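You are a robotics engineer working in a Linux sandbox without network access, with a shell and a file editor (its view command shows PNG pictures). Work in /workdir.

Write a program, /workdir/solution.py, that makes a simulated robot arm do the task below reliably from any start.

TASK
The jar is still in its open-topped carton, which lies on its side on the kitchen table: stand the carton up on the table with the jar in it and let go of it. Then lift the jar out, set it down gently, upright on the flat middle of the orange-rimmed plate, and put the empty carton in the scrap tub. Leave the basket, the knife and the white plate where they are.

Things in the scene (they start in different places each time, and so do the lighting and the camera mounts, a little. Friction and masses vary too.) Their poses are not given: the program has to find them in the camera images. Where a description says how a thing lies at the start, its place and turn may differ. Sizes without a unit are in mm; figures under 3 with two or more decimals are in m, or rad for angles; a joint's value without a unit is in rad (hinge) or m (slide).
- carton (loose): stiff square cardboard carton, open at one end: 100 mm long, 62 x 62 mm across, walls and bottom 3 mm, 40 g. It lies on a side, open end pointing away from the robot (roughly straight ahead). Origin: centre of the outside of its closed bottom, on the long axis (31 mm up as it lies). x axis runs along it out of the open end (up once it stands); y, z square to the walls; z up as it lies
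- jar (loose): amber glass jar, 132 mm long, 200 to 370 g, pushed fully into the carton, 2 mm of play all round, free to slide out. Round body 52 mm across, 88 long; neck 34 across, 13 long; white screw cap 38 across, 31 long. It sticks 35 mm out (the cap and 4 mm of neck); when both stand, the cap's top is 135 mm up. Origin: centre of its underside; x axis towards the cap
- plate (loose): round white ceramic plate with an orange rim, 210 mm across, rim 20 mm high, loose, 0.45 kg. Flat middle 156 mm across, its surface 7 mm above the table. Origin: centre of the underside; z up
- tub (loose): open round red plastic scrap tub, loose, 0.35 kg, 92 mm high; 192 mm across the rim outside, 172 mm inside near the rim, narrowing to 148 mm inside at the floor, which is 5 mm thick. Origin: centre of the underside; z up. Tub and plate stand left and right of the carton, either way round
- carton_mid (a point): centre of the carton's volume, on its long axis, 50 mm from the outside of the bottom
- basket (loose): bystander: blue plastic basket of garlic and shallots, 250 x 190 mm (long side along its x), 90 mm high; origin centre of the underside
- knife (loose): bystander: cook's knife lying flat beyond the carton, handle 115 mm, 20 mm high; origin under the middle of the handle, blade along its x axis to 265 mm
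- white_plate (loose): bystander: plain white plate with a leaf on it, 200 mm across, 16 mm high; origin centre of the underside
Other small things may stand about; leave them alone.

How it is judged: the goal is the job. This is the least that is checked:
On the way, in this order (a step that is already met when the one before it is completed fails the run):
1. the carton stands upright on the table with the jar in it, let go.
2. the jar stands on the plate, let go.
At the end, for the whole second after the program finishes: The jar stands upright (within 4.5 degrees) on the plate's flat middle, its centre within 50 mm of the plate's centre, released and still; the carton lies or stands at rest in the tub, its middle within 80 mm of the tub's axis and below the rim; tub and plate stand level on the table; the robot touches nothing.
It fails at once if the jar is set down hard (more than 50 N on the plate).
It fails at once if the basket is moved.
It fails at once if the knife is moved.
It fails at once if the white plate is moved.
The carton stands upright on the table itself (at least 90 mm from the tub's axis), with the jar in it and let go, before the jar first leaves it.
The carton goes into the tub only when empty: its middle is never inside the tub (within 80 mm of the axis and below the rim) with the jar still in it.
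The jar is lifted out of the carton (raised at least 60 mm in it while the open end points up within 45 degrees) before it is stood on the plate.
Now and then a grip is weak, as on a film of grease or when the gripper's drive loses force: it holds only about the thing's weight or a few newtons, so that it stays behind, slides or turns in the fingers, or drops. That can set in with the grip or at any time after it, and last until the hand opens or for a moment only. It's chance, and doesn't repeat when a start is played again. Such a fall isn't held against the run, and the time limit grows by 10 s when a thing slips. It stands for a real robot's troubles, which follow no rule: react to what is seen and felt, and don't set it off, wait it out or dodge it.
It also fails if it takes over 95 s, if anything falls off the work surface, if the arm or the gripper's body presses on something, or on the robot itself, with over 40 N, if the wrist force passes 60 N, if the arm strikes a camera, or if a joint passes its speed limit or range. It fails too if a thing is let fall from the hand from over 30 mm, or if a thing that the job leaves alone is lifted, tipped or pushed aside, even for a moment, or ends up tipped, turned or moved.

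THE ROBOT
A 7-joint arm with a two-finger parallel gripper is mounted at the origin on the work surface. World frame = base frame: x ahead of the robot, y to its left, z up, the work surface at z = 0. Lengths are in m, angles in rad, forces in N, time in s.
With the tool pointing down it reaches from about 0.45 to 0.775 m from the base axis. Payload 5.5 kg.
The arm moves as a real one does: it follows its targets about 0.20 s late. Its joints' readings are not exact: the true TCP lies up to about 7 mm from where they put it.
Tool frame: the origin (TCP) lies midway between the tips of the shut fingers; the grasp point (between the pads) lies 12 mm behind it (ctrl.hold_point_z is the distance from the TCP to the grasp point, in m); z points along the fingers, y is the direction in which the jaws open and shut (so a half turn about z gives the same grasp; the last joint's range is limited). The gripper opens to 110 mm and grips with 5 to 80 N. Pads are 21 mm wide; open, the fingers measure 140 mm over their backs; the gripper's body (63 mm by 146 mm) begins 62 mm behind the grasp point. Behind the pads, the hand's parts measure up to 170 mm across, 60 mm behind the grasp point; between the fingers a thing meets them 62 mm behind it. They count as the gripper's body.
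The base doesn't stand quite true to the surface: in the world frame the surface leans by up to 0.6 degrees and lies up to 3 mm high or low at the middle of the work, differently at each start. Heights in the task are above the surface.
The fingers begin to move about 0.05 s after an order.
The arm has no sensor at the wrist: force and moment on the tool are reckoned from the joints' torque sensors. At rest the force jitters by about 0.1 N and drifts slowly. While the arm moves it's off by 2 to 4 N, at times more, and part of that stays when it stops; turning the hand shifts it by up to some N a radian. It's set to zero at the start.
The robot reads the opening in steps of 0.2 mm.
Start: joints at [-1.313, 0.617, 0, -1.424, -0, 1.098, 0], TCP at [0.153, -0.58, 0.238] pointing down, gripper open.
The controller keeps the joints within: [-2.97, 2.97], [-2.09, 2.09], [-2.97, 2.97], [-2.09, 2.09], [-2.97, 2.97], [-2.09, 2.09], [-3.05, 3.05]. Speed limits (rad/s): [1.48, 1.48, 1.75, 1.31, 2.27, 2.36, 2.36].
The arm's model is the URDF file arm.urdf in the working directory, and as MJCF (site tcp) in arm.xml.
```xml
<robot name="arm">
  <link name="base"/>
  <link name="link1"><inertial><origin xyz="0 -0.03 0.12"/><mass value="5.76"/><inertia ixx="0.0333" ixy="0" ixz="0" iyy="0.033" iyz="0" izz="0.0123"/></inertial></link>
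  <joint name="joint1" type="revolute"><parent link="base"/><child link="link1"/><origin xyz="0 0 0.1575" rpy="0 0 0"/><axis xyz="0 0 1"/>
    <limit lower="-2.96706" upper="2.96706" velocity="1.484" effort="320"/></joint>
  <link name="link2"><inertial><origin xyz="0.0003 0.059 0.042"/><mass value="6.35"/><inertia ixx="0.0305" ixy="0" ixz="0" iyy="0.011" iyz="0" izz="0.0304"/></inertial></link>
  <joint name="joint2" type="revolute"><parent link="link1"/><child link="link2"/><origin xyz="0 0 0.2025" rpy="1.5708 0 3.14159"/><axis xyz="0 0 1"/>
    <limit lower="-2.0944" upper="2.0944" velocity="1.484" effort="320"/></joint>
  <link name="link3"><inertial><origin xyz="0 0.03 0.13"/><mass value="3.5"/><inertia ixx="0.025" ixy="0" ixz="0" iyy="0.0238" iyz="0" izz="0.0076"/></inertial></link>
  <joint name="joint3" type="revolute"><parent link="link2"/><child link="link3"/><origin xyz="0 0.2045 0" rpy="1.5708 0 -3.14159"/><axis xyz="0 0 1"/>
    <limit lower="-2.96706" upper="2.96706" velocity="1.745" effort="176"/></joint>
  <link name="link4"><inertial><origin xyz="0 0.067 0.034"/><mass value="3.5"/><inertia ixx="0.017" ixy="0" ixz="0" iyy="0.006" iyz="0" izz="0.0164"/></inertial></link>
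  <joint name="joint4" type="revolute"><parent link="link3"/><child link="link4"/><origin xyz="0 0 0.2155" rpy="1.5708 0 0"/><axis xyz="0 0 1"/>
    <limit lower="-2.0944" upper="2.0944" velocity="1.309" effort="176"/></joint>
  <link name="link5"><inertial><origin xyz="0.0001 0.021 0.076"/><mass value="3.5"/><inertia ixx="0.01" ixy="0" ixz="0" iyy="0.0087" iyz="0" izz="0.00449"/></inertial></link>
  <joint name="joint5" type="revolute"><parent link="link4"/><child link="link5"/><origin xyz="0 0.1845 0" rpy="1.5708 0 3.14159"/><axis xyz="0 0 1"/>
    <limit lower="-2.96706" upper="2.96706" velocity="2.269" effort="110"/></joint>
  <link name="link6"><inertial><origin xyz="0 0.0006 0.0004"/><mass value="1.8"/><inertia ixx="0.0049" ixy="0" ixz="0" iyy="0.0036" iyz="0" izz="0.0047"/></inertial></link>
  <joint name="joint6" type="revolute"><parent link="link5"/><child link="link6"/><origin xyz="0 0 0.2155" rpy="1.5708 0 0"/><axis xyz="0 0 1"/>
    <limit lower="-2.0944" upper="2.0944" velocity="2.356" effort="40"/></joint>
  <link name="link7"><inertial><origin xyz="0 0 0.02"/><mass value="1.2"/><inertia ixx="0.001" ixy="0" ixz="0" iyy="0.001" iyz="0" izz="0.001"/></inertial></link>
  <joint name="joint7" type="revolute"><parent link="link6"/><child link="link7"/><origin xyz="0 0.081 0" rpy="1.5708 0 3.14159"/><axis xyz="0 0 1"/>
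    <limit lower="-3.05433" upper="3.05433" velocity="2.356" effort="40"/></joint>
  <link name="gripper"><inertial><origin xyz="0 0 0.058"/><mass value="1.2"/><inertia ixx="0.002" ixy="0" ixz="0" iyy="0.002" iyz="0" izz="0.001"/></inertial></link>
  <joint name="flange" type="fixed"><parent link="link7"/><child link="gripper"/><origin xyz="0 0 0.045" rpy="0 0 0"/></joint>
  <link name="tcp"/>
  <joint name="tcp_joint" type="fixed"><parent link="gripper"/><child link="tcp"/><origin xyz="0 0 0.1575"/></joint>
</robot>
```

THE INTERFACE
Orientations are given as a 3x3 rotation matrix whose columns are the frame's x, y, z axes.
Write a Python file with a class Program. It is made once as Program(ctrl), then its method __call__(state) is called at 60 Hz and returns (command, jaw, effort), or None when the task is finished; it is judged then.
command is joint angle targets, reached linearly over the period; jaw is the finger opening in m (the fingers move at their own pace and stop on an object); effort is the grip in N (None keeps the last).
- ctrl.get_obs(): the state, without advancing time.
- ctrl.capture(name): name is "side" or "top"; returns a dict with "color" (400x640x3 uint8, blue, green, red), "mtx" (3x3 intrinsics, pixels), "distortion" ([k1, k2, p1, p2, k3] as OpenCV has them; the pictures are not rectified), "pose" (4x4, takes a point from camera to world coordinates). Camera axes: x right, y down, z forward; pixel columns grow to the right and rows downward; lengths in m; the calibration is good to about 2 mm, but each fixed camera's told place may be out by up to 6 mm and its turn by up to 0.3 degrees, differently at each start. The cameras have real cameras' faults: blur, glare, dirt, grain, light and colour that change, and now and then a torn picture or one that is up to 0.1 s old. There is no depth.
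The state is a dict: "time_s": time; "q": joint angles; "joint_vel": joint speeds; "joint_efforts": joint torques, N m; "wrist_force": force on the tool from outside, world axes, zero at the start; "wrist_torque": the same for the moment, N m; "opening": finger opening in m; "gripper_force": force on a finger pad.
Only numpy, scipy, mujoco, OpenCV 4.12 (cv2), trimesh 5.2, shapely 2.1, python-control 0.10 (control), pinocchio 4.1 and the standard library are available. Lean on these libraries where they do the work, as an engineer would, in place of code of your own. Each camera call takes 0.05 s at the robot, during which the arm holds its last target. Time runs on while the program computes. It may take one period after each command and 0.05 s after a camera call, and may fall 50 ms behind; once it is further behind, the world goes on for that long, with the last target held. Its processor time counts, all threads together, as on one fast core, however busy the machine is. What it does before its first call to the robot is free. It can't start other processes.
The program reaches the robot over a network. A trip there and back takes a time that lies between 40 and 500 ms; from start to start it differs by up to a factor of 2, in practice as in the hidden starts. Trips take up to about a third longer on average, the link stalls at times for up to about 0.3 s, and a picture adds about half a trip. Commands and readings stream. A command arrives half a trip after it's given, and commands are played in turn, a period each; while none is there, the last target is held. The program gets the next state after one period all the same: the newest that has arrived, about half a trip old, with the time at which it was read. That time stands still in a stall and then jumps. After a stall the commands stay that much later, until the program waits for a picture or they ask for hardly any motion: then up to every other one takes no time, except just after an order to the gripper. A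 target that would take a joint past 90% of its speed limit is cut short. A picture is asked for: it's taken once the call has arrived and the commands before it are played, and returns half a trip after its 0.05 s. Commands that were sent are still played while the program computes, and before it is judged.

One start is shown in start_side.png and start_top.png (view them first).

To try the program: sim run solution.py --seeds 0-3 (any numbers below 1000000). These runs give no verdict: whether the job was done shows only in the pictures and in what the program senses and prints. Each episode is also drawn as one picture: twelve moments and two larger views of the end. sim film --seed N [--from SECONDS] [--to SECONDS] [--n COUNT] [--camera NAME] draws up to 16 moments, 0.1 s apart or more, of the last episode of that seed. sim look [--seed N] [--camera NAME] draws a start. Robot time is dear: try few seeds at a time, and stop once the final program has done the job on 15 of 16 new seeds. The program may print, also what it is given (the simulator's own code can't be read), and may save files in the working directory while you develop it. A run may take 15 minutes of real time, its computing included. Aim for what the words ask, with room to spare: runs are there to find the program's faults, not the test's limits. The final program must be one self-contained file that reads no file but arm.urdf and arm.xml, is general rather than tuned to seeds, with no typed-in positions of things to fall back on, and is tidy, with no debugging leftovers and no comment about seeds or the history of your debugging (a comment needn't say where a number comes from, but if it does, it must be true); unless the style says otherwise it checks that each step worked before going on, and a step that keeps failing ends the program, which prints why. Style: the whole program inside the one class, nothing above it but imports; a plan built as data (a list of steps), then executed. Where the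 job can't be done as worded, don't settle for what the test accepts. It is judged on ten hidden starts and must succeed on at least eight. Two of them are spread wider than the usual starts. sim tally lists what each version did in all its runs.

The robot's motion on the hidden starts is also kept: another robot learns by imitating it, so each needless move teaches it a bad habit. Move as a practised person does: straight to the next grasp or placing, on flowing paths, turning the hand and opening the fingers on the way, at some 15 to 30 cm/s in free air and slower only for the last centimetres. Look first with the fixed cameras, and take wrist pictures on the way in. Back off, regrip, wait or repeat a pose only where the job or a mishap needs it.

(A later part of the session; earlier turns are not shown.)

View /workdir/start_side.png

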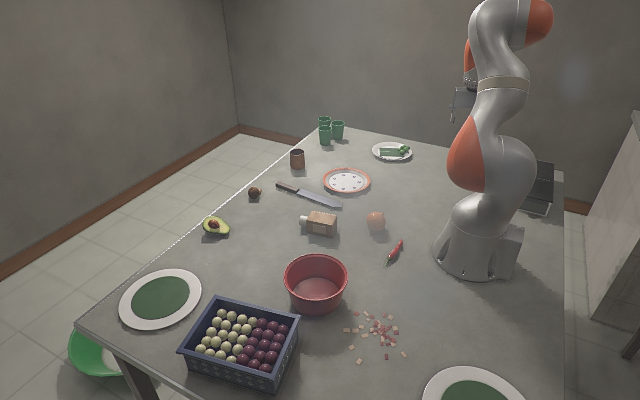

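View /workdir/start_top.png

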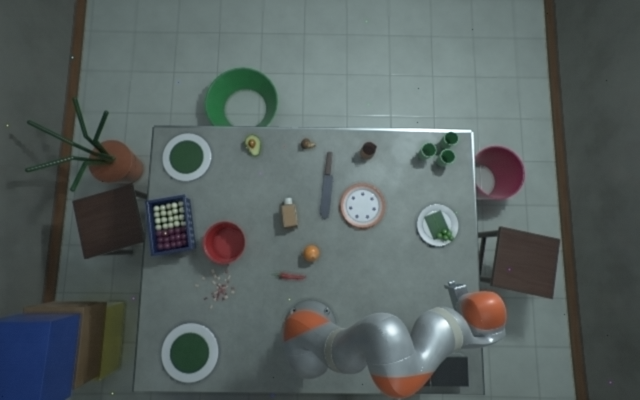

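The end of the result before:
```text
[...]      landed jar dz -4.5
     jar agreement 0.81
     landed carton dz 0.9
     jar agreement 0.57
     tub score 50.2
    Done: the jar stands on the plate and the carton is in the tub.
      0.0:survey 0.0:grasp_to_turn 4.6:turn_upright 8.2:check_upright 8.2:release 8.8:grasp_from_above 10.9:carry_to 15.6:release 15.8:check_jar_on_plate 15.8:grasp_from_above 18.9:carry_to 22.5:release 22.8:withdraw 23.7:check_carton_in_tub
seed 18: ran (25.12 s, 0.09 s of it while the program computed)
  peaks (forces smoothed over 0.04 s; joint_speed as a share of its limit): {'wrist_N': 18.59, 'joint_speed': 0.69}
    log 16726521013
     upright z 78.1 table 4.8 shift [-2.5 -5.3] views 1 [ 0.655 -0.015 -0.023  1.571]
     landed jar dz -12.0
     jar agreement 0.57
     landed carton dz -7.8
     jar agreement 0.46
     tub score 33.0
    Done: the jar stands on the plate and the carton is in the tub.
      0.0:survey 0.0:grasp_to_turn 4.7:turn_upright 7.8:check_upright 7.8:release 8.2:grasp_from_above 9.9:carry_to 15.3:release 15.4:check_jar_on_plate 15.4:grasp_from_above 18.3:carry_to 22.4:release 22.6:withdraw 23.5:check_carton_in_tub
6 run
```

```bash
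cd /workdir; python dev/rows.py 3174947:1 3174947:3 3174947:-2 3206476:2 3206476:3 6521013:-2; python dev/trace.py 3174947 10 8 16.4; python dev/trace.py 3206476 6 4.6 11;python dev/trace.py 6521013 6 13.8 15.6
```

View /tmp/a.png

```text
 8.01 turn_upr cmd  649.1  -54.1   66.7 |  648.9  -54.1   71.5 F   -2.4    0.2   -2.5 T   0.12   1.50  -0.16 o 62.3/0 g 8.7 
 8.17 turn_upr cmd  649.1  -54.1   64.7 |  648.9  -54.1   69.6 F   -1.8   -0.3   -1.7 T   0.07   1.67  -0.06 o 62.3/0 g 8.7 
 8.34 turn_upr cmd  649.1  -54.1   62.7 |  648.9  -54.1   67.5 F   -1.6   -0.2   -1.9 T   0.08   1.65  -0.04 o 62.3/0 g 8.7 
 8.48 release  cmd  649.0  -54.1   65.5 |  649.1  -54.2   66.1 F   -5.4   -2.7    7.4 T  -0.21   0.87  -0.30 o 62.1/86 g 8.7 cpu 0.05
 8.80 release  cmd  649.0  -54.1   65.5 |  649.3  -54.5   64.1 F   -0.6   -0.8    0.5 T  -0.05   1.22  -0.23 o 62.1/86 g 8.8 
 8.96 grasp_fr cmd  649.0  -54.1   65.5 |  649.0  -54.1   65.0 F   -1.9   -0.1    0.5 T   0.08   1.07  -0.12 o 78.7/85 g 0.0 
 9.13 grasp_fr cmd  650.3  -54.2   68.6 |  649.0  -54.1   65.4 F   -2.2   -0.1    0.5 T   0.07   1.14  -0.12 o 84.9/85 g 0.0 
 9.18 grasp_fr cmd  652.8  -54.5   78.4 |  649.0  -54.1   65.5 F   -2.1    0.3    0.4 T   0.06   1.18  -0.12 o 84.9/85 g 0.0 
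 9.47 grasp_fr cmd  655.2  -54.7   89.2 |  650.5  -54.3   68.8 F   -2.6   -0.3    0.6 T   0.08   0.97  -0.14 o 84.9/85 g 0.0 
 9.62 grasp_fr cmd  657.7  -54.9  100.4 |  650.9  -54.3   70.6 F   -3.4    0.1   -1.4 T   0.14   0.87  -0.12 o 84.9/85 g 0.0 
 9.80 grasp_fr cmd  660.0  -55.0  111.3 |  654.0  -54.7   78.1 F   -2.5   -0.4   -0.0 T   0.08   0.76  -0.09 o 84.9/85 g 0.0 
 9.95 grasp_fr cmd  661.6  -55.2  120.1 |  656.6  -55.1   86.9 F   -2.6   -0.4    1.3 T   0.01   0.70  -0.07 o 84.9/85 g 0.0 
10.13 grasp_fr cmd  661.9  -55.2  122.0 |  659.4  -55.3   98.8 F   -2.5    1.0    1.0 T  -0.11   0.28  -0.36 o 84.9/85 g 0.0 
10.30 grasp_fr cmd  661.9  -55.2  122.1 |  661.5  -55.3  109.7 F   -2.7   -0.3    0.5 T   0.05  -0.20  -0.20 o 84.9/85 g 0.0 
10.47 grasp_fr cmd  661.9  -55.2  122.1 |  662.2  -55.3  118.0 F   -0.8   -0.2    1.1 T  -0.03  -0.12  -0.13 o 84.9/0 g 0.0 
10.62 grasp_fr cmd  661.9  -55.2  122.1 |  662.0  -55.2  121.0 F   -1.6   -0.7    0.3 T   0.07  -0.22  -0.06 o 73.3/0 g 0.0 
10.80 carry_to cmd  661.9  -55.2  122.3 |  661.8  -55.1  121.7 F   -2.3    0.0   -2.6 T   0.03  -0.30  -0.15 o 37.8/0 g 12.9 
10.94 carry_to cmd  662.0  -55.2  136.4 |  661.8  -55.2  121.9 F   -2.5   -0.2   -2.3 T   0.03  -0.33  -0.15 o 37.8/0 g 12.9 
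11.12 carry_to cmd  662.1  -55.2  168.7 |  661.8  -55.1  122.3 F   -2.6   -0.7   -3.0 T   0.07  -0.31  -0.10 o 37.8/0 g 12.9 
11.30 carry_to cmd  662.1  -55.2  202.0 |  661.7  -55.1  131.6 F   -2.3   -0.7   -3.9 T   0.07  -0.28  -0.09 o 37.8/0 g 12.9 
11.46 carry_to cmd  662.0  -55.4  235.1 |  662.1  -55.2  155.2 F   -1.5   -1.2   -1.9 T   0.06  -0.03   0.02 o 37.8/0 g 12.9 
11.62 carry_to cmd  657.8  -68.5  254.9 |  662.3  -55.2  186.4 F   -2.5   -1.0   -1.7 T   0.09  -0.22  -0.06 o 37.8/0 g 12.9 
11.79 carry_to cmd  647.4  -98.8  256.1 |  662.3  -55.5  219.0 F   -1.5    0.5   -2.3 T   0.09  -0.29  -0.14 o 37.8/0 g 12.9 
11.96 carry_to cmd  635.0 -129.5  255.4 |  659.8  -63.3  244.1 F   -1.9    2.0   -0.2 T   0.06  -0.31  -0.22 o 37.8/0 g 12.9 
12.12 carry_to cmd  623.9 -154.1  241.7 |  652.0  -86.3  253.2 F   -2.3    0.4   -0.8 T  -0.03  -0.26  -0.19 o 37.8/0 g 12.9 
12.30 carry_to cmd  614.0 -173.5  216.6 |  640.4 -116.8  254.7 F   -2.3    0.4   -0.8 T  -0.14  -0.21  -0.23 o 37.8/0 g 12.9 
12.46 carry_to cmd  603.7 -192.3  191.2 |  629.7 -142.1  246.9 F   -2.0   -1.1    0.1 T  -0.04  -0.05  -0.03 o 37.8/0 g 12.9 
12.62 carry_to cmd  592.2 -211.4  167.9 |  619.3 -163.8  227.0 F   -1.9   -0.4   -0.9 T  -0.04  -0.06  -0.05 o 37.8/0 g 12.9 
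12.80 carry_to cmd  575.9 -236.2  161.1 |  608.5 -184.3  201.6 F   -2.2    0.5   -2.1 T  -0.07  -0.24  -0.15 o 37.8/0 g 12.9 
12.97 carry_to cmd  556.2 -263.1  161.1 |  597.2 -203.5  178.1 F   -1.4   -0.1   -2.6 T   0.01  -0.10  -0.05 o 37.8/0 g 12.9 
13.12 carry_to cmd  535.0 -288.8  161.1 |  583.4 -225.0  165.7 F   -2.0    0.7   -2.2 T  -0.04  -0.12  -0.10 o 37.8/0 g 12.9 
13.29 carry_to cmd  512.5 -313.4  161.1 |  565.4 -250.8  162.0 F   -1.3    0.5   -2.6 T  -0.06  -0.17  -0.11 o 37.8/0 g 12.9 
13.46 carry_to cmd  490.9 -334.4  160.2 |  545.2 -276.8  161.2 F   -1.9    0.5   -1.8 T  -0.10  -0.18  -0.14 o 37.8/0 g 12.9 
13.63 carry_to cmd  484.6 -340.2  152.9 |  522.2 -303.0  161.0 F   -1.6    0.5   -1.9 T  -0.09  -0.13  -0.10 o 37.8/0 g 12.9 
13.80 carry_to cmd  484.6 -340.2  142.9 |  500.7 -325.1  160.3 F   -1.0   -0.9   -0.8 T  -0.14   0.24  -0.05 o 37.8/0 g 12.9 
13.97 carry_to cmd  484.5 -340.2  134.7 |  488.8 -336.5  155.4 F   -2.3    0.1   -2.1 T  -0.15  -0.11  -0.12 o 37.8/0 g 12.9 
14.12 carry_to cmd  484.5 -340.2  131.8 |  485.5 -339.4  147.2 F   -2.3    0.4   -2.0 T  -0.09  -0.20  -0.10 o 38.0/0 g 7.1 
14.30 carry_to cmd  484.5 -340.2  129.8 |  484.7 -340.0  138.3 F   -1.4    0.5    0.7 T   0.27  -0.16   0.06 o 37.8/0 g 7.2 
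14.45 carry_to cmd  484.5 -340.2  127.8 |  484.6 -340.2  133.9 F   -1.0    0.6    2.1 T  -0.12   0.15  -0.11 o 37.8/0 g 7.2 
14.62 carry_to cmd  484.5 -340.2  125.8 |  484.6 -340.2  131.0 F   -1.4    1.0    1.8 T  -0.11   0.00  -0.14 o 37.8/0 g 7.2 
14.79 carry_to cmd  484.5 -340.2  123.8 |  484.6 -340.2  128.9 F   -1.2   -0.0    2.4 T  -0.00   0.06  -0.03 o 37.8/0 g 7.2 
14.96 carry_to cmd  484.5 -340.2  121.8 |  484.6 -340.2  126.8 F   -1.5   -0.5    2.3 T   0.09  -0.01   0.08 o 37.8/0 g 7.2 
15.12 carry_to cmd  484.5 -340.2  119.8 |  484.6 -340.2  124.8 F   -1.5    0.1    1.9 T   0.04  -0.07  -0.01 o 37.8/0 g 7.2 
15.29 carry_to cmd  484.5 -340.2  117.8 |  484.6 -340.2  122.8 F   -1.7   -0.1    1.9 T   0.05  -0.06   0.00 o 37.8/0 g 7.2 
15.47 carry_to cmd  484.5 -340.2  115.8 |  484.6 -340.2  120.7 F   -1.1    0.2    2.7 T   0.03   0.10  -0.04 o 37.8/0 g 7.2 
15.63 carry_to cmd  484.5 -340.2  114.3 |  484.6 -340.2  118.7 F   -1.3   -0.3    2.2 T   0.09   0.04   0.06 o 37.8/0 g 7.1 
15.80 carry_to cmd  484.5 -340.2  114.1 |  484.5 -340.2  116.7 F   -1.7   -0.5    1.6 T   0.08  -0.12   0.07 o 37.8/0 g 7.1 
15.96 carry_to cmd  484.5 -340.2  114.1 |  484.5 -340.2  115.1 F   -1.8   -0.2    2.2 T  -0.02   0.03  -0.04 o 37.8/0 g 7.1 
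16.12 release  cmd  484.5 -340.2  114.1 |  484.5 -340.2  114.3 F   -1.7    0.1    2.3 T  -0.00   0.01  -0.03 o 37.8/62 g 7.1 
16.25 survey   cmd  484.5 -340.2  114.1 |  484.5 -340.2  114.1 F   -1.6    0.3    1.5 T  -0.03  -0.01  -0.04 o 46.9/100 g 0.0 cpu 0.11
 4.62 grasp_to cmd  608.2  128.7   42.0 |  608.7  127.4   63.6 F    0.3    0.2   -0.7 T   0.26  -0.20   0.02 o 110.0/110 g 0.0 
 4.73 grasp_to cmd  608.2  128.7   42.0 |  608.3  128.3   51.9 F   -0.2    1.5   -1.5 T   0.20  -0.22   0.12 o 110.0/110 g 0.0 
 4.83 grasp_to cmd  608.2  128.7   42.0 |  608.2  128.5   46.2 F    0.7   -0.1   -1.6 T   0.27  -0.14   0.01 o 110.0/0 g 0.0 
 4.92 grasp_to cmd  608.2  128.7   42.0 |  608.2  128.6   43.8 F    1.3    0.7   -0.7 T   0.22  -0.15   0.12 o 109.4/0 g 0.0 
 5.03 grasp_to cmd  608.2  128.7   42.0 |  608.2  128.6   42.7 F    0.2    0.6    0.2 T   0.18  -0.27   0.08 o 80.8/0 g 0.0 
 5.12 turn_upr cmd  608.2  128.7   42.1 |  608.4  128.6   42.5 F   -0.4    0.2    8.7 T  -0.32  -0.12   0.15 o 61.9/0 g 16.0 
 5.22 turn_upr cmd  608.3  128.7   44.5 |  608.4  128.6   42.5 F   -1.3   -0.0   11.4 T  -0.45   0.14   0.13 o 61.9/0 g 16.0 
 5.33 turn_upr cmd  608.4  128.7   53.1 |  608.4  128.6   42.5 F    0.7   -1.0    1.8 T  -0.32  -0.39   0.16 o 61.9/0 g 16.0 
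 5.42 turn_upr cmd  608.6  128.5   65.0 |  608.1  128.8   44.1 F    0.4    0.6   -4.1 T   0.32  -0.33   0.04 o 61.9/0 g 15.9 
 5.52 turn_upr cmd  610.0  126.9   74.2 |  608.2  128.8   49.3 F    1.2    0.3   -5.3 T   0.37  -0.14   0.04 o 61.9/0 g 15.9 
 5.62 turn_upr cmd  612.6  123.9   80.7 |  608.6  128.7   58.0 F   -0.3    2.3   -5.4 T   0.31  -0.01   0.13 o 61.9/0 g 15.9 
 5.72 turn_upr cmd  615.4  120.6   86.8 |  609.8  127.8   67.5 F    1.9    1.7   -3.5 T   0.18   0.04   0.18 o 61.9/0 g 15.9 
 5.83 turn_upr cmd  618.2  117.2   92.8 |  611.7  125.8   74.9 F    0.1   -0.2   -3.8 T   0.12   0.09   0.01 o 61.9/0 g 15.9 
 5.92 turn_upr cmd  621.0  113.7   98.8 |  614.1  123.2   81.4 F    0.1   -0.2   -2.6 T  -0.07   0.12  -0.00 o 61.9/0 g 15.9 
 6.03 turn_upr cmd  623.8  110.1  104.6 |  616.8  120.3   87.5 F    0.8    1.2   -2.4 T  -0.25   0.27   0.14 o 61.9/0 g 15.9 
 6.12 turn_upr cmd  626.4  106.2  108.2 |  619.4  117.5   93.0 F    0.1    0.4   -3.2 T  -0.24   0.42   0.05 o 61.9/0 g 15.9 
 6.22 turn_upr cmd  629.0  102.3  108.1 |  622.4  113.8   99.0 F    0.6    1.2   -2.6 T  -0.36   0.58   0.11 o 61.9/0 g 15.9 
 6.33 turn_upr cmd  631.7   98.7  106.9 |  625.2  109.9  102.8 F   -0.1    0.1   -2.3 T  -0.30   0.71   0.02 o 61.9/0 g 15.9 
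 6.42 turn_upr cmd  634.3   95.7  105.5 |  627.9  105.3  104.0 F    0.6    1.1   -2.1 T  -0.42   0.89   0.12 o 61.9/0 g 15.9 
 6.53 turn_upr cmd  636.6   93.4  104.0 |  630.7  100.2  103.6 F    1.4    1.2   -2.8 T  -0.43   1.10   0.15 o 61.9/0 g 15.9 
 6.62 turn_upr cmd  638.9   91.1  102.6 |  633.8   95.6  102.7 F    1.0    2.5   -2.0 T  -0.59   1.22   0.15 o 61.9/0 g 15.9 
 6.73 turn_upr cmd  641.3   88.5  101.3 |  636.9   92.2  101.5 F    0.2    1.3   -2.3 T  -0.46   1.35   0.04 o 61.9/0 g 15.9 
 6.83 turn_upr cmd  643.3   85.7   99.9 |  639.2   90.4  100.4 F    0.1   -0.5   -3.9 T  -0.22   1.50   0.01 o 61.9/0 g 15.9 
 6.92 turn_upr cmd  644.0   83.9   96.7 |  641.5   88.8   99.1 F    0.4    0.1   -3.0 T  -0.30   1.62   0.03 o 61.9/0 g 15.9 
 7.03 turn_upr cmd  644.1   83.6   91.4 |  643.4   87.0   97.9 F    0.3    1.4   -4.8 T  -0.16   1.73   0.04 o 61.9/0 g 15.9 
 7.12 turn_upr cmd  644.1   83.6   86.9 |  644.0   85.5   96.1 F   -0.2    0.2   -2.8 T  -0.29   1.77  -0.01 o 61.9/0 g 15.9 
 7.22 turn_upr cmd  644.1   83.6   84.7 |  644.1   84.5   93.0 F    0.5    0.6   -2.1 T  -0.37   1.87   0.08 o 61.9/0 g 15.9 
 7.33 turn_upr cmd  644.1   83.6   83.5 |  644.1   84.0   89.5 F    1.1    1.2   -2.5 T  -0.31   1.89   0.09 o 62.1/0 g 8.8 
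 7.42 turn_upr cmd  644.1   83.6   82.3 |  644.0   83.7   86.6 F   -0.1    0.9   -3.4 T  -0.24   1.84  -0.02 o 62.1/0 g 8.8 
 7.53 release  cmd  644.1   83.7   84.7 |  644.4   83.9   85.4 F   -5.4    2.4   14.5 T   0.45  -0.73   0.41 o 62.1/86 g 8.8 cpu 0.04
 7.83 release  cmd  644.1   83.7   84.7 |  644.3   83.8   84.7 F   -0.1    1.2    2.9 T   0.03   0.66   0.11 o 61.9/86 g 8.8 
 7.92 grasp_fr cmd  644.1   83.7   84.7 |  644.1   83.7   84.6 F    0.1    0.5    0.2 T  -0.18   1.36  -0.01 o 80.8/85 g 0.0 
 8.03 grasp_fr cmd  644.8   83.8   85.4 |  644.1   83.7   84.6 F    0.4    0.5   -0.1 T  -0.18   1.37   0.02 o 84.8/85 g 0.0 
 8.12 grasp_fr cmd  646.2   84.0   87.3 |  644.1   83.7   84.7 F   -0.2    0.8    0.2 T  -0.24   1.39   0.01 o 84.9/85 g 0.0 
 8.22 grasp_fr cmd  647.4   84.2   90.2 |  644.5   83.8   84.8 F    0.3    0.4   -0.9 T  -0.20   1.44   0.08 o 84.9/85 g 0.0 
 8.33 grasp_fr cmd  648.6   84.3   93.2 |  646.0   84.0   85.9 F   -2.1    0.9    0.6 T  -0.35   1.31  -0.17 o 84.9/85 g 0.0 
 8.43 grasp_fr cmd  649.8   84.5   96.2 |  647.7   84.3   87.6 F   -0.6    0.8   -0.6 T  -0.15   1.27  -0.04 o 84.9/85 g 0.0 
 8.53 grasp_fr cmd  650.9   84.6   99.2 |  649.4   84.5   89.8 F    0.5    0.2   -0.3 T  -0.13   1.23   0.04 o 84.9/85 g 0.0 
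 8.63 grasp_fr cmd  652.1   84.8  102.2 |  650.9   84.7   92.5 F   -0.8    0.6   -0.2 T  -0.14   1.10  -0.04 o 84.9/85 g 0.0 
 8.73 grasp_fr cmd  653.4   84.9  105.3 |  652.1   84.8   95.2 F    0.3    0.8   -0.1 T  -0.13   1.04   0.02 o 84.9/85 g 0.0 
 8.82 grasp_fr cmd  654.6   85.1  108.5 |  653.2   84.9   97.7 F   -0.3    1.0    0.2 T  -0.19   0.93  -0.02 o 84.9/85 g 0.0 
 8.93 grasp_fr cmd  655.9   85.3  111.8 |  654.2   85.1  100.7 F   -0.0    0.7   -1.2 T  -0.01   0.86   0.04 o 84.9/85 g 0.0 
 9.03 grasp_fr cmd  657.1   85.4  115.0 |  655.2   85.2  103.6 F    0.5    0.7   -0.5 T  -0.05   0.78   0.08 o 84.9/85 g 0.0 
 9.12 grasp_fr cmd  658.2   85.6  118.1 |  656.4   85.3  106.6 F   -0.0    0.4   -0.8 T   0.01   0.62   0.03 o 84.9/85 g 0.0 
 9.22 grasp_fr cmd  659.2   85.7  121.0 |  657.6   85.5  109.7 F    0.4   -0.7   -0.0 T   0.02   0.49   0.01 o 84.9/85 g 0.0 
 9.32 grasp_fr cmd  659.7   85.7  123.2 |  658.7   85.6  113.1 F   -0.2    0.7   -0.7 T   0.02   0.32  -0.01 o 84.9/85 g 0.0 
 9.43 grasp_fr cmd  659.8   85.8  123.9 |  659.6   85.8  116.5 F    0.5   -0.4   -0.8 T   0.10   0.22  -0.01 o 84.9/85 g 0.0 
 9.53 grasp_fr cmd  659.8   85.8  123.9 |  660.1   85.8  119.5 F    1.3    1.5   -0.8 T   0.05   0.11   0.06 o 84.9/85 g 0.0 
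 9.62 grasp_fr cmd  659.8   85.8  123.9 |  660.2   85.8  121.8 F    0.6    0.4    0.9 T  -0.06  -0.03   0.01 o 84.9/85 g 0.0 
 9.72 grasp_fr cmd  659.8   85.8  123.9 |  660.0   85.8  123.0 F    0.0    0.5    0.4 T  -0.02  -0.03  -0.02 o 84.9/0 g 0.0 
 9.82 grasp_fr cmd  659.8   85.8  123.9 |  659.9   85.8  123.5 F   -0.4    0.7   -0.9 T   0.09   0.02  -0.02 o 73.3/0 g 0.0 
 9.93 grasp_fr cmd  659.8   85.8  123.9 |  659.8   85.8  123.8 F   -0.5    0.6   -1.3 T   0.11   0.02  -0.02 o 32.8/0 g 0.0 
10.03 grasp_fr cmd  659.8   85.8  123.9 |  659.8   85.7  123.8 F   -0.7    1.0   -3.0 T   0.01  -0.04  -0.01 o 28.5/0 g 10.1 
10.12 grasp_fr cmd  659.8   85.8  123.9 |  659.8   85.7  123.8 F   -0.5    0.9   -2.9 T   0.02  -0.04   0.01 o 28.5/0 g 10.1 
10.22 grasp_fr cmd  659.8   85.8  123.9 |  659.8   85.7  123.8 F   -0.4    0.8   -3.0 T   0.05  -0.04  -0.01 o 28.5/0 g 10.1 
10.32 grasp_fr cmd  659.8   85.8  123.9 |  659.7   85.7  123.8 F   -0.4    0.6   -3.1 T   0.05  -0.05  -0.01 o 28.5/0 g 10.1 
10.43 grasp_fr cmd  659.8   85.8  123.9 |  659.7   85.7  123.8 F   -0.5    0.6   -2.9 T   0.04  -0.04  -0.01 o 28.5/0 g 10.1 
10.53 grasp_fr cmd  659.8   85.8  123.9 |  659.7   85.8  123.8 F   -0.5    0.8   -3.2 T   0.05  -0.05  -0.01 o 28.5/0 g 10.1 
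10.62 grasp_fr cmd  659.8   85.8  123.9 |  659.7   85.7  123.8 F   -0.4    0.6   -3.2 T   0.05  -0.05  -0.01 o 28.5/0 g 10.1 
10.73 grasp_fr cmd  659.8   85.8  123.9 |  659.7   85.7  123.8 F   -0.4    0.6   -3.2 T   0.05  -0.05  -0.01 o 28.5/0 g 10.1 
10.82 grasp_fr cmd  659.8   85.8  123.9 |  659.7   85.7  123.8 F   -0.6    0.8   -3.1 T   0.06  -0.04  -0.01 o 28.5/0 g 10.1 
10.93 survey   cmd  659.8   85.8  123.9 |  659.7   85.8  123.8 F   -0.4    0.9   -3.1 T   0.04  -0.05  -0.00 o 28.5/100 g 10.1 
13.92 carry_to cmd  593.6  308.7  131.3 |  593.7  308.7  135.0 F    1.4   -3.4    1.7 T  -0.22  -0.21  -0.39 o 37.8/0 g 7.2 
14.02 carry_to cmd  593.6  308.7  130.1 |  593.7  308.7  134.1 F    1.6   -3.9    1.3 T  -0.20  -0.15  -0.41 o 37.8/0 g 7.2 
14.12 carry_to cmd  593.6  308.7  128.9 |  593.7  308.7  133.1 F    1.5   -4.3    1.6 T  -0.21  -0.16  -0.50 o 37.8/0 g 7.2 
14.22 carry_to cmd  593.6  308.8  127.7 |  593.7  308.7  131.9 F    1.8   -4.3    1.3 T  -0.21  -0.17  -0.48 o 37.8/0 g 7.2 
14.31 carry_to cmd  593.6  308.8  126.5 |  593.7  308.7  131.0 F    1.7   -4.2    1.8 T  -0.24  -0.24  -0.50 o 37.8/0 g 7.2 
14.43 carry_to cmd  593.6  308.8  125.3 |  593.7  308.7  129.6 F    2.1   -3.9    1.6 T  -0.21  -0.19  -0.39 o 37.8/0 g 7.2 
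14.53 carry_to cmd  593.6  308.8  124.1 |  593.7  308.7  128.4 F    1.8   -3.9    0.9 T  -0.16  -0.08  -0.42 o 37.8/0 g 7.1 
14.62 carry_to cmd  593.6  308.7  122.9 |  593.7  308.7  127.2 F    1.2   -2.9    1.5 T  -0.19  -0.16  -0.31 o 37.8/0 g 7.1 
14.72 carry_to cmd  593.6  308.7  121.8 |  593.7  308.7  126.0 F    1.2   -3.8    0.7 T  -0.15  -0.08  -0.42 o 37.8/0 g 7.1 
14.82 carry_to cmd  593.6  308.7  121.0 |  593.7  308.7  124.8 F    0.9   -3.7    0.9 T  -0.16  -0.08  -0.46 o 37.8/0 g 7.1 
14.93 carry_to cmd  593.6  308.7  120.8 |  593.7  308.7  123.6 F    0.9   -3.6    0.9 T  -0.15  -0.09  -0.45 o 37.8/0 g 7.1 
15.02 carry_to cmd  593.6  308.7  120.8 |  593.7  308.7  122.6 F   -0.3   -3.3    1.9 T  -0.21  -0.24  -0.47 o 37.8/0 g 7.1 
15.12 carry_to cmd  593.6  308.7  120.8 |  593.7  308.7  121.7 F    0.1   -3.4    2.4 T  -0.23  -0.29  -0.48 o 37.8/0 g 7.1 
15.22 carry_to cmd  593.6  308.7  120.8 |  593.7  308.7  121.2 F    0.2   -3.6    1.7 T  -0.18  -0.19  -0.48 o 37.8/0 g 7.1 
15.32 release  cmd  593.6  308.7  120.8 |  593.7  308.7  121.0 F    0.4   -3.4    1.7 T  -0.18  -0.19  -0.44 o 37.8/62 g 7.1 
15.43 release  cmd  593.6  308.7  120.8 |  593.7  308.7  120.9 F    0.2   -3.0    0.3 T  -0.04  -0.08  -0.48 o 40.8/62 g 0.0 
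15.44 grasp_fr cmd  593.6  308.7  120.8 |  593.6  308.7  120.9 F    0.3   -3.1    0.5 T  -0.05  -0.10  -0.48 o 44.7/110 g 0.0 cpu 0.12
```

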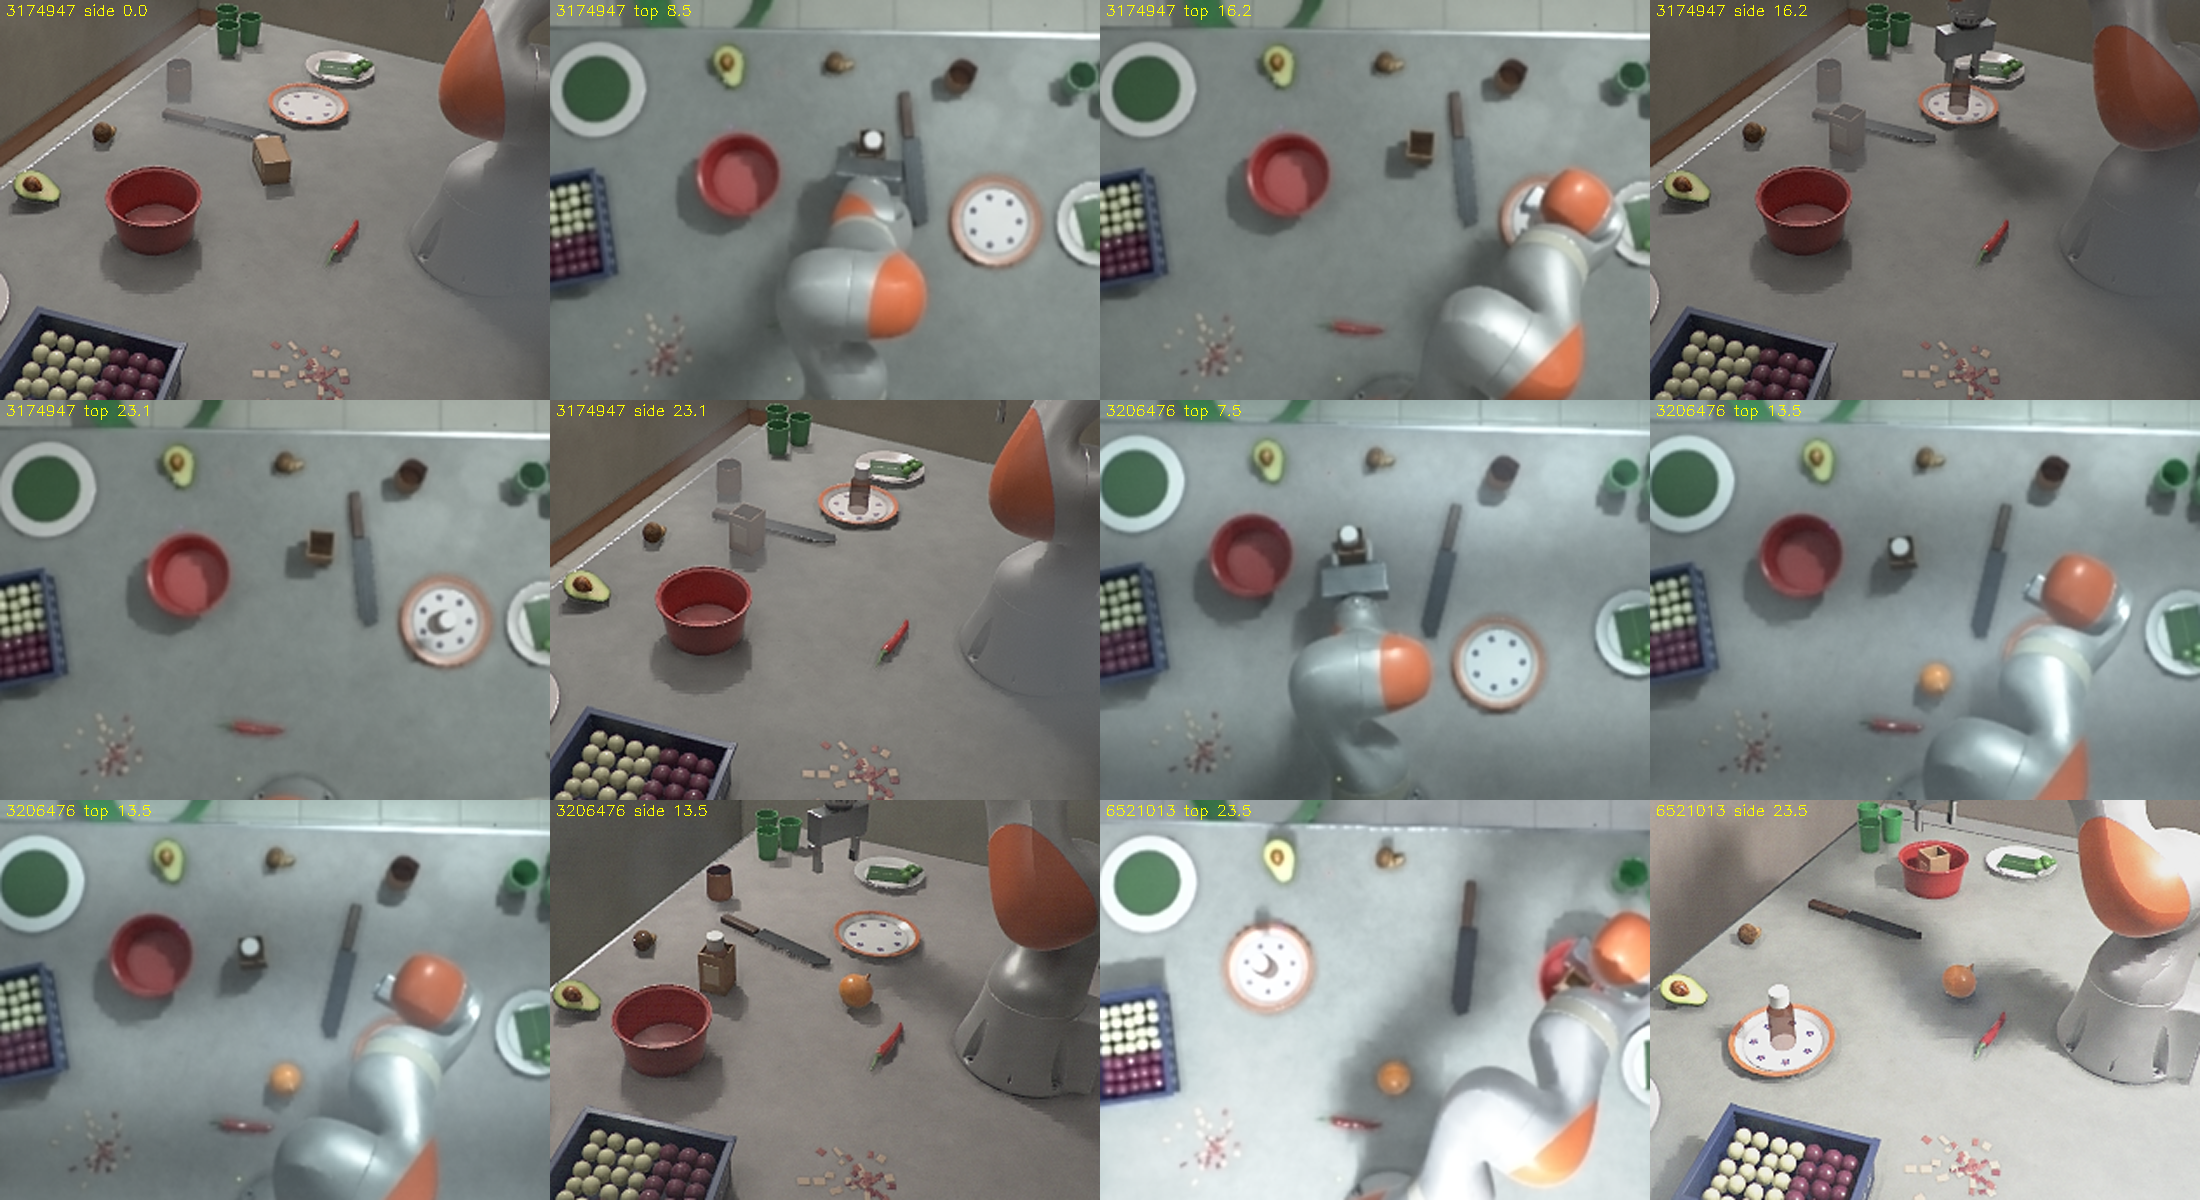

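```bash
cd /workdir; python dev/trace.py 8150815 5 17.9 18.9; PYTHONPATH=dev python - <<'E'
from ed import R
import ed
def between(a,b,new):
    s=ed.s; i=s.index(a); j=s.index(b,i); R(s[i:j],new)
R('''    LANDING_GRIP = 0.55    # share of the grip kept for landing, so that a load slides before it presses hard
''','')
between('                if self.grip is not None and self.pose[2] < touch_below - 0.014','                while self.stale','')
R('''its distance from the thing's bottom.
''','''its distance from the thing's bottom.
    # The efforts are low enough for a load to slide in the pads before it can press hard on anything.
''')
R('effort=16.0','effort=13.0');R('effort=18.0','effort=13.0');R('gap=0.085, effort=13.0','gap=0.085, effort=10.0')
R('effort=9.0, height=0.078','effort=7.0, height=0.078');R('effort=9.0, height=0.045','effort=7.0, height=0.045')
R('(-0.012, self.CREEP)','(-doubt, self.CREEP)');R('self._landing(goal, 0.035, 0.008)','self._landing(goal, 0.035, 0.009)')
R('''        """The evidence inside the outline, less a charge for its area."""
        evidence, area = self._overlap(shape, place, views)
        return evidence - 0.25 * area
''','''        """The evidence inside the outline, less a charge for its area.

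        A camera that sees nothing there counts for little, as a smudge or glare may be blinding it.
        """
        scores = [self._overlap(shape, place, [view]) @ (1, -0.25) for view in views or self.views]
        return sum(max(score, 0.2 * score) for score in scores)
''')
R('LEAST_SCORE = 1.5e-3 ','LEAST_SCORE = 1.2e-3 ')
R('''self._agreement(self.shapes["jar"][:1], loose, top) < 0.4''','''self._overlap(self.shapes["jar"][:1], loose, top)[0] < 2e-3''')
R('''(self._turn_upright,),
                         (self._check_upright, "carton"), (self._release,)]},''','''(self._turn_upright,),
                         (self._leave_standing, "carton")]},''')
R('''(self._turn_upright,),
                         (self._check_upright, "jar"), (self._release,)]},''','''(self._turn_upright,),
                         (self._leave_standing, "jar")]},''')
between('    def _check_upright','    def _level_out','''    def _leave_standing(self, name):
        """Checks that the thing just set down has not turned in the fingers, lets go, and notes its place."""
        shape = self.shapes["packed carton" if name == "carton" else name]
        cap, along, side = shape[-1:], self.grip.along, np.sign(self.pose[4])
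        heading = self.pose[3] + (np.pi if side < 0 else 0)
        ahead = self._unit(heading)
        felt = np.r_[self.pose[:2] + (self.grip.height - self.WIDTH[name] / 2) * ahead, heading, self.UP]
        self._look("top")
        seen, _ = self._fit(cap, felt, (0, 1))
        square = (abs(self.pose[4] - self.grasp_tilt) > self.UP - 0.06
                  and self._agreement(cap, seen) > 0.4 and np.linalg.norm(seen - felt) < 0.018)
        if square:
            yield from self._release()
            self.place[name] = self.place["jar"] = self._reconcile(felt, seen, self.pose[2] - along)
        else:
            self._look()
            starts = [np.r_[felt[:2] - (along - self.MIDDLE) * np.cos(pitch) * ahead, heading, pitch]
                      for pitch in (0.2, 0.7, 1.2, 1.9)]
            slanted, score = max((self._fit(shape, start, (0, 1, 3)) for start in starts), key=lambda fit: fit[1])
            if abs(slanted[3] - self.UP) > 0.35 and score > self._fit(shape, felt, (0, 1))[1] + self.LEAST_SCORE / 2:
                yield from self._level_out(slanted[3], side)
                raise self.Mishap(f"the {name} turned in the fingers, to {np.degrees(slanted[3]):.0f} degrees")
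            yield from self._release()
            yield from self._wait(0.5)    # from a slight slant it rocks upright
            self._look()
            seen, score = self._fit(shape, felt, (0, 1))
            by_cap, _ = self._fit(cap, seen, (0, 1), self.views[:1])
            if self._agreement(cap, by_cap, self.views[:1]) > 0.6:
                seen = by_cap
            if score < self.LEAST_SCORE or np.linalg.norm(seen - felt) > 0.03:
                raise self.Mishap(f"the {name} is not seen upright between the fingers")
            self.place[name] = self.place["jar"] = seen
        self.carton_stood = True

    def _reconcile(self, felt, seen, early):
        """The place of a thing just stood up, from touch and sight; corrects the table's height and the cameras.

        Across the jaws the felt place is exact. Along the heading, unless the load has slid, touchdown came
        `early` by the table's height less the cameras' error, and the thing is seen `beyond` its felt place
        by minus their sum: that gives both.
        """
        ahead = np.r_[self._unit(felt[2]), 0, 0]
        beyond = (seen - felt) @ ahead
        place = felt + beyond * ahead
        if not self.carton_stood and -0.008 < early < 0.016:
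            place -= np.clip((early + beyond) / 2, -0.008, 0.008) * ahead
            self.table = np.clip((early - beyond) / 2, -0.005, 0.005)
            offset = np.clip((place - seen)[:2], -0.012, 0.012)
            self.plate, self.tub = self.plate + offset, self.tub + offset
            for shift in self.shift.values():
                shift[:2] += offset
        return place

''')
between('    def _shift_cameras','    @staticmethod\n    def _project','')
R('''    def _turn_upright(self):
''','''    def _turn_upright(self):
        self.grasp_tilt = self.pose[4]
''')
R('self.grip = self.turn_legs = None','self.grip = self.turn_legs = self.grasp_tilt = None')
E
sed -i 's/_check_upright/_leave_standing/g' dev/logger.py
python dev/starts.py | awk '{print $1,$3,$4,$5,$6}' | tr '\n' '|'; python dev/replay.py 1165035 7896396 7905647 3174947 8150815 8251248| grep -v 'cap 0'
cat solution.py dev/logger.py > dev/logged.py; sim run dev/logged.py --seeds 14,15,19,20 | grep -v 'drawn\|printed'
```

```text
17.91 grasp_fr cmd  647.6  124.5  126.4 |  648.4  124.7  123.0 F   -1.7    1.7   -0.6 T   0.01   0.04  -0.00 o 84.9/85 g 0.0 
17.99 grasp_fr cmd  647.6  124.5  126.4 |  648.1  124.7  124.6 F   -0.9    2.4    0.1 T  -0.06  -0.04   0.12 o 84.9/0 g 0.0 
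18.07 grasp_fr cmd  647.6  124.5  126.4 |  647.9  124.6  125.4 F    0.2    1.2   -1.1 T   0.02   0.08   0.10 o 83.5/0 g 0.0 
18.15 grasp_fr cmd  647.6  124.5  126.4 |  647.7  124.6  126.0 F   -1.1    1.6   -0.9 T   0.03   0.05   0.07 o 59.0/0 g 0.0 
18.24 carry_to cmd  647.6  124.5  126.5 |  647.6  124.6  126.2 F   -0.9    1.8   -3.5 T  -0.02  -0.02   0.08 o 37.8/0 g 13.0 
18.32 carry_to cmd  647.6  124.6  128.2 |  647.5  124.5  126.2 F   -1.1    1.7   -4.0 T   0.01   0.01   0.09 o 37.8/0 g 13.0 
18.41 carry_to cmd  647.7  124.6  135.8 |  647.5  124.5  126.3 F   -1.8    1.6   -2.3 T  -0.02   0.15   0.07 o 37.8/0 g 13.0 
18.49 carry_to cmd  647.7  124.6  149.9 |  647.5  124.5  126.9 F   -1.4    2.2   -4.0 T   0.01   0.13   0.12 o 37.8/0 g 13.0 
18.57 carry_to cmd  647.7  124.6  166.4 |  647.5  124.5  129.5 F   -0.8    2.1   -3.9 T   0.00   0.05   0.13 o 37.7/0 g 13.0 
18.66 carry_to cmd  647.7  124.6  183.1 |  647.5  124.5  136.2 F   -1.4    1.8   -5.2 T   0.10   0.14   0.08 o 37.7/0 g 13.0 
18.74 carry_to cmd  647.7  124.6  199.7 |  647.6  124.6  147.2 F   -1.7    2.3   -2.8 T   0.04  -0.01   0.09 o 37.3/0 g 13.0 
18.82 survey   cmd  647.7  124.6  216.4 |  647.9  124.6  161.2 F   -1.2    0.8   -2.5 T   0.08   0.10   0.01 o 10.9/100 g 0.0 
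0 [ 0.499 -0.022] 16|1 [ 0.563 -0.101] 6|2 [0.575 0.003] 4 agr|3 [ 0.484 -0.129] -23|4 [0.575 0.088] -2 agr|5 [ 0.58 -0.094] -22|6 [0.477 0.065] 7 agr|7 [ 0.559 -0.042] -27|8 [0.51 0.017] 16 agr|9 [ 0.463 -0.161] -4|10 [0.48 0.023] -1 agr|11 [0.515 0.109] -22 agr|12 [0.549 0.081] -0 agr|13 [0.592 0.114] 43 agr|14 [ 0.456 -0.046] -53|15 [ 0.579 -0.133] 11|16 [ 0.651 -0.019] -19|17 [0.462 0.1 ] -12|18 [0.499 0.075] -20 agr|19 [0.509 0.034] 16 agr|20 [ 0.577 -0.003] -21|21 [0.624 0.025] 1 agr|22 [ 0.528 -0.001] -15|23 [ 0.504 -0.059] 15|24 [ 0.514 -0.018] 13|25 [ 0.576 -0.095] -3|26 [ 0.47 -0.117] 5|27 [0.52 0.132] -18 agr|28 [ 0.522 -0.09 ]|29 [0.564 0.112] 35 agr|30 [0.552 0.09 ] 23|31 [0.451 0.072] -28 agr|32 [0.568 0.072] -20 agr|33 [ 0.528 -0.071] 24|34 [0.481 0.018] 10 agr|35 [0.507 0.06 ] 29|36 [0.596 0.002] -18 agr|37 [ 0.574 -0.029] 31|38 [ 0.585 -0.111] -35|51165035 plate [ 0.45 -0.37] tub [0.543 0.446]
    8.9 grasp_to_t onplate 0.06 intub   0 carton [ 0.6  -0.06  0.18  0.  ] 102 jar [ 0.61 -0.06  0.18  0.  ] True loose -3
   21.2 grasp_from onplate 0.02 intub   0 carton [ 0.64 -0.08 -0.02  1.57]  53 jar [ 0.65 -0.09 -0.02  1.57] True loose -3
   28.2 grasp_from onplate 0.73 intub   9 carton [ 0.65 -0.08 -0.14  1.57]  69
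   36.8 grasp_from onplate 0.74 intub   0 carton [0.66 0.15 0.2  1.57]  76 jar [ 0.45 -0.37  0.16  1.57] False loose 29
   45.3 check_cart onplate 0.54 intub  80 carton [0.56 0.43 0.5  1.57]  55
17896396 plate [ 0.425 -0.265] tub [0.408 0.439]
    9.1 grasp_to_t onplate 0.04 intub   0 carton [ 0.64 -0.06  2.7   0.  ] 117 jar [ 0.66 -0.07  5.84  0.  ] True loose 0
   23.4 grasp_to_t onplate 0.64 intub   0 carton [ 0.66 -0.05 -0.06  1.57]  87 jar [ 0.42 -0.28  3.8   0.  ] False loose 74
   39.4 grasp_to_t onplate 0.02 intub   0 carton [ 0.66 -0.05 -0.04  1.57]  87 jar [ 0.61 -0.25  2.6   0.  ] False loose 79
   54.6 grasp_from onplate 0.71 intub   0 carton [ 0.66 -0.05 -0.06  1.57]  86
   64.1 grasp_from onplate 0.59 intub   0 carton [0.61 0.38 1.31 0.  ] 109 jar [ 0.45 -0.27  0.04  1.57] False loose 35
   73.1 check_cart onplate 0.54 intub 100 carton [ 0.41  0.42 -0.35  1.57]  77
17905647 plate [ 0.425 -0.42 ] tub [0.469 0.318]
    9.7 grasp_to_t onplate 0.10 intub   0 carton [ 0.61  0.1  -0.1   0.  ] 103 jar [ 0.62  0.1  -0.1   0.  ] True loose -2
   24.7 grasp_to_t onplate 0.01 intub   0 carton [0.64 0.14 0.18 1.57]  82 jar [ 0.59 -0.2   4.34  0.  ] False loose 87
   39.7 grasp_from onplate 0.62 intub   0 carton [0.64 0.14 0.19 1.57]  84
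   49.2 survey     onplate 0.53 intub  83 carton [0.44 0.35 0.61 1.57]  71 jar [ 0.43 -0.42  1.04  1.57] False loose 25
18150815 plate [ 0.535 -0.42 ] tub [0.449 0.446]
    9.3 grasp_to_t onplate 0.10 intub   0 carton [0.62 0.08 0.27 0.  ] 101 jar [0.64 0.09 0.27 0.  ] True loose -3
   21.2 survey     onplate 0.06 intub   0 carton [0.66 0.11 1.9  0.  ]  41 NOJAR loose -3
   23.7 survey     onplate 0.01 intub   0 carton [0.65 0.13 0.19 1.57]  53 jar [0.65 0.13 0.19 1.57] True loose 3
   25.7 survey     onplate 0.01 intub   0 carton [0.65 0.13 0.17 1.57]  51 jar [0.65 0.13 0.17 1.57] True loose 2
   27.0 survey     onplate 0.01 intub   0 carton [0.65 0.13 0.17 1.57]  49 jar [0.65 0.13 0.17 1.57] True loose 2
18251248 plate [ 0.405 -0.47 ] tub [0.464 0.267]
    0.0 survey     onplate 0.06 intub   0 carton [ 0.46 -0.16 -0.04  0.  ]  35 jar [ 0.46 -0.16 -0.04  0.  ] True loose -2
    2.1 survey     onplate 0.06 intub   0 carton [ 0.46 -0.16  2.92  0.  ]  53 jar [ 0.46 -0.16  6.07  0.  ] True loose -3
    3.5 survey     onplate 0.02 intub   0 carton [ 0.46 -0.16  2.88  0.  ]  55 jar [ 0.46 -0.16  6.02  0.  ] True loose -0
63174947 plate [ 0.48 -0.34] tub [0.578 0.254]
   16.2 survey     onplate 0.67 intub   0 carton [ 0.65 -0.05  0.    1.57]  20
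   19.0 survey     onplate 0.50 intub   0 carton [ 0.65 -0.05  0.02  1.57]  22 jar [ 0.48 -0.34  1.41  1.57] False loose 24
   20.4 survey     onplate 0.50 intub   0 carton [ 0.65 -0.05 -0.    1.57]  21 jar [ 0.48 -0.34  1.39  1.57] False loose 24
   21.7 survey     onplate 0.49 intub   0 carton [ 0.65 -0.05  0.01  1.57]  20 jar [ 0.48 -0.34  0.56  1.57] False loose 22
   23.1 survey     onplate 0.50 intub   0 carton [ 0.65 -0.05 -0.01  1.57]  21 jar [ 0.48 -0.34  1.39  1.57] False loose 24
seed 14: ran (25.98 s, 0.33 s of it while the program computed)
  peaks (forces smoothed over 0.04 s; joint_speed as a share of its limit): {'wrist_N': 23.84, 'joint_speed': 0.7}
    log 16935429914
     upright z 84.7 table 0.0 shift [ 3.5 -1.7] views 2 [0.633 0.087 0.13  1.571]
     landed jar dz -2.8
     jar agreement 0.72
     landed carton dz -1.1
     jar agreement 0.51
     tub score 14.5
    Done: the jar stands on the plate and the carton is in the tub.
      0.0:survey 0.0:grasp_to_turn 5.0:turn_upright 7.5:leave_standing 8.6:grasp_from_above 10.9:carry_to 15.9:release 16.3:check_jar_on_plate 16.3:grasp_from_above 19.7:carry_to 23.0:release 23.3:withdraw 24.3:check_carton_in_tub
seed 15: ran (24.66 s, 0.21 s of it while the program computed)
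  peaks (forces smoothed over 0.04 s; joint_speed as a share of its limit): {'wrist_N': 23.0, 'joint_speed': 0.69}
    log 16935402798
     upright z 65.4 table -2.1 shift [3.1 0.1] views 1 [ 0.662 -0.055 -0.083  1.571]
     landed jar dz -4.8
     jar agreement 0.68
     landed carton dz 1.0
     jar agreement 0.50
     tub score 17.4
    Done: the jar stands on the plate and the carton is in the tub.
      0.0:survey 0.0:grasp_to_turn 4.0:turn_upright 8.5:leave_standing 8.9:grasp_from_above 10.7:carry_to 15.4:release 15.7:check_jar_on_plate 15.7:grasp_from_above 18.8:carry_to 21.9:release 22.1:withdraw 23.0:check_carton_in_tub
seed 19: ran (25.22 s, 0.13 s of it while the program computed)
  peaks (forces smoothed over 0.04 s; joint_speed as a share of its limit): {'wrist_N': 22.43, 'joint_speed': 0.69}
    log 16935405260
     upright z 78.5 table 1.0 shift [ -3.1 -10.7] views 1 [ 0.659 -0.015 -0.023  1.571]
     landed jar dz -4.3
     jar agreement 0.85
     landed carton dz -0.4
     jar agreement 0.62
     tub score 55.3
    Done: the jar stands on the plate and the carton is in the tub.
      0.0:survey 0.0:grasp_to_turn 4.8:turn_upright 7.9:leave_standing 8.3:grasp_from_above 10.0:carry_to 14.8:release 15.1:check_jar_on_plate 15.1:grasp_from_above 18.5:carry_to 22.4:release 22.6:withdraw 23.6:check_carton_in_tub
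seed 20: ran (24.02 s, 0.12 s of it while the program computed)
  peaks (forces smoothed over 0.04 s; joint_speed as a share of its limit): {'wrist_N': 22.83, 'joint_speed': 0.69}
    log 16935434945
     upright z 77.1 table 2.1 shift [1.9 4.1] views 1 [ 0.658 -0.035 -0.053  1.571]
     landed jar dz -3.6
     jar agreement 0.66
     landed carton dz -1.2
     jar agreement 0.59
     tub score 33.6
    Done: the jar stands on the plate and the carton is in the tub.
      0.0:survey 0.0:grasp_to_turn 4.5:turn_upright 7.9:leave_standing 8.4:grasp_from_above 10.1:carry_to 14.5:release 14.7:check_jar_on_plate 14.7:grasp_from_above 17.6:carry_to 21.2:release 21.4:withdraw 22.3:check_carton_in_tub
4 run
```

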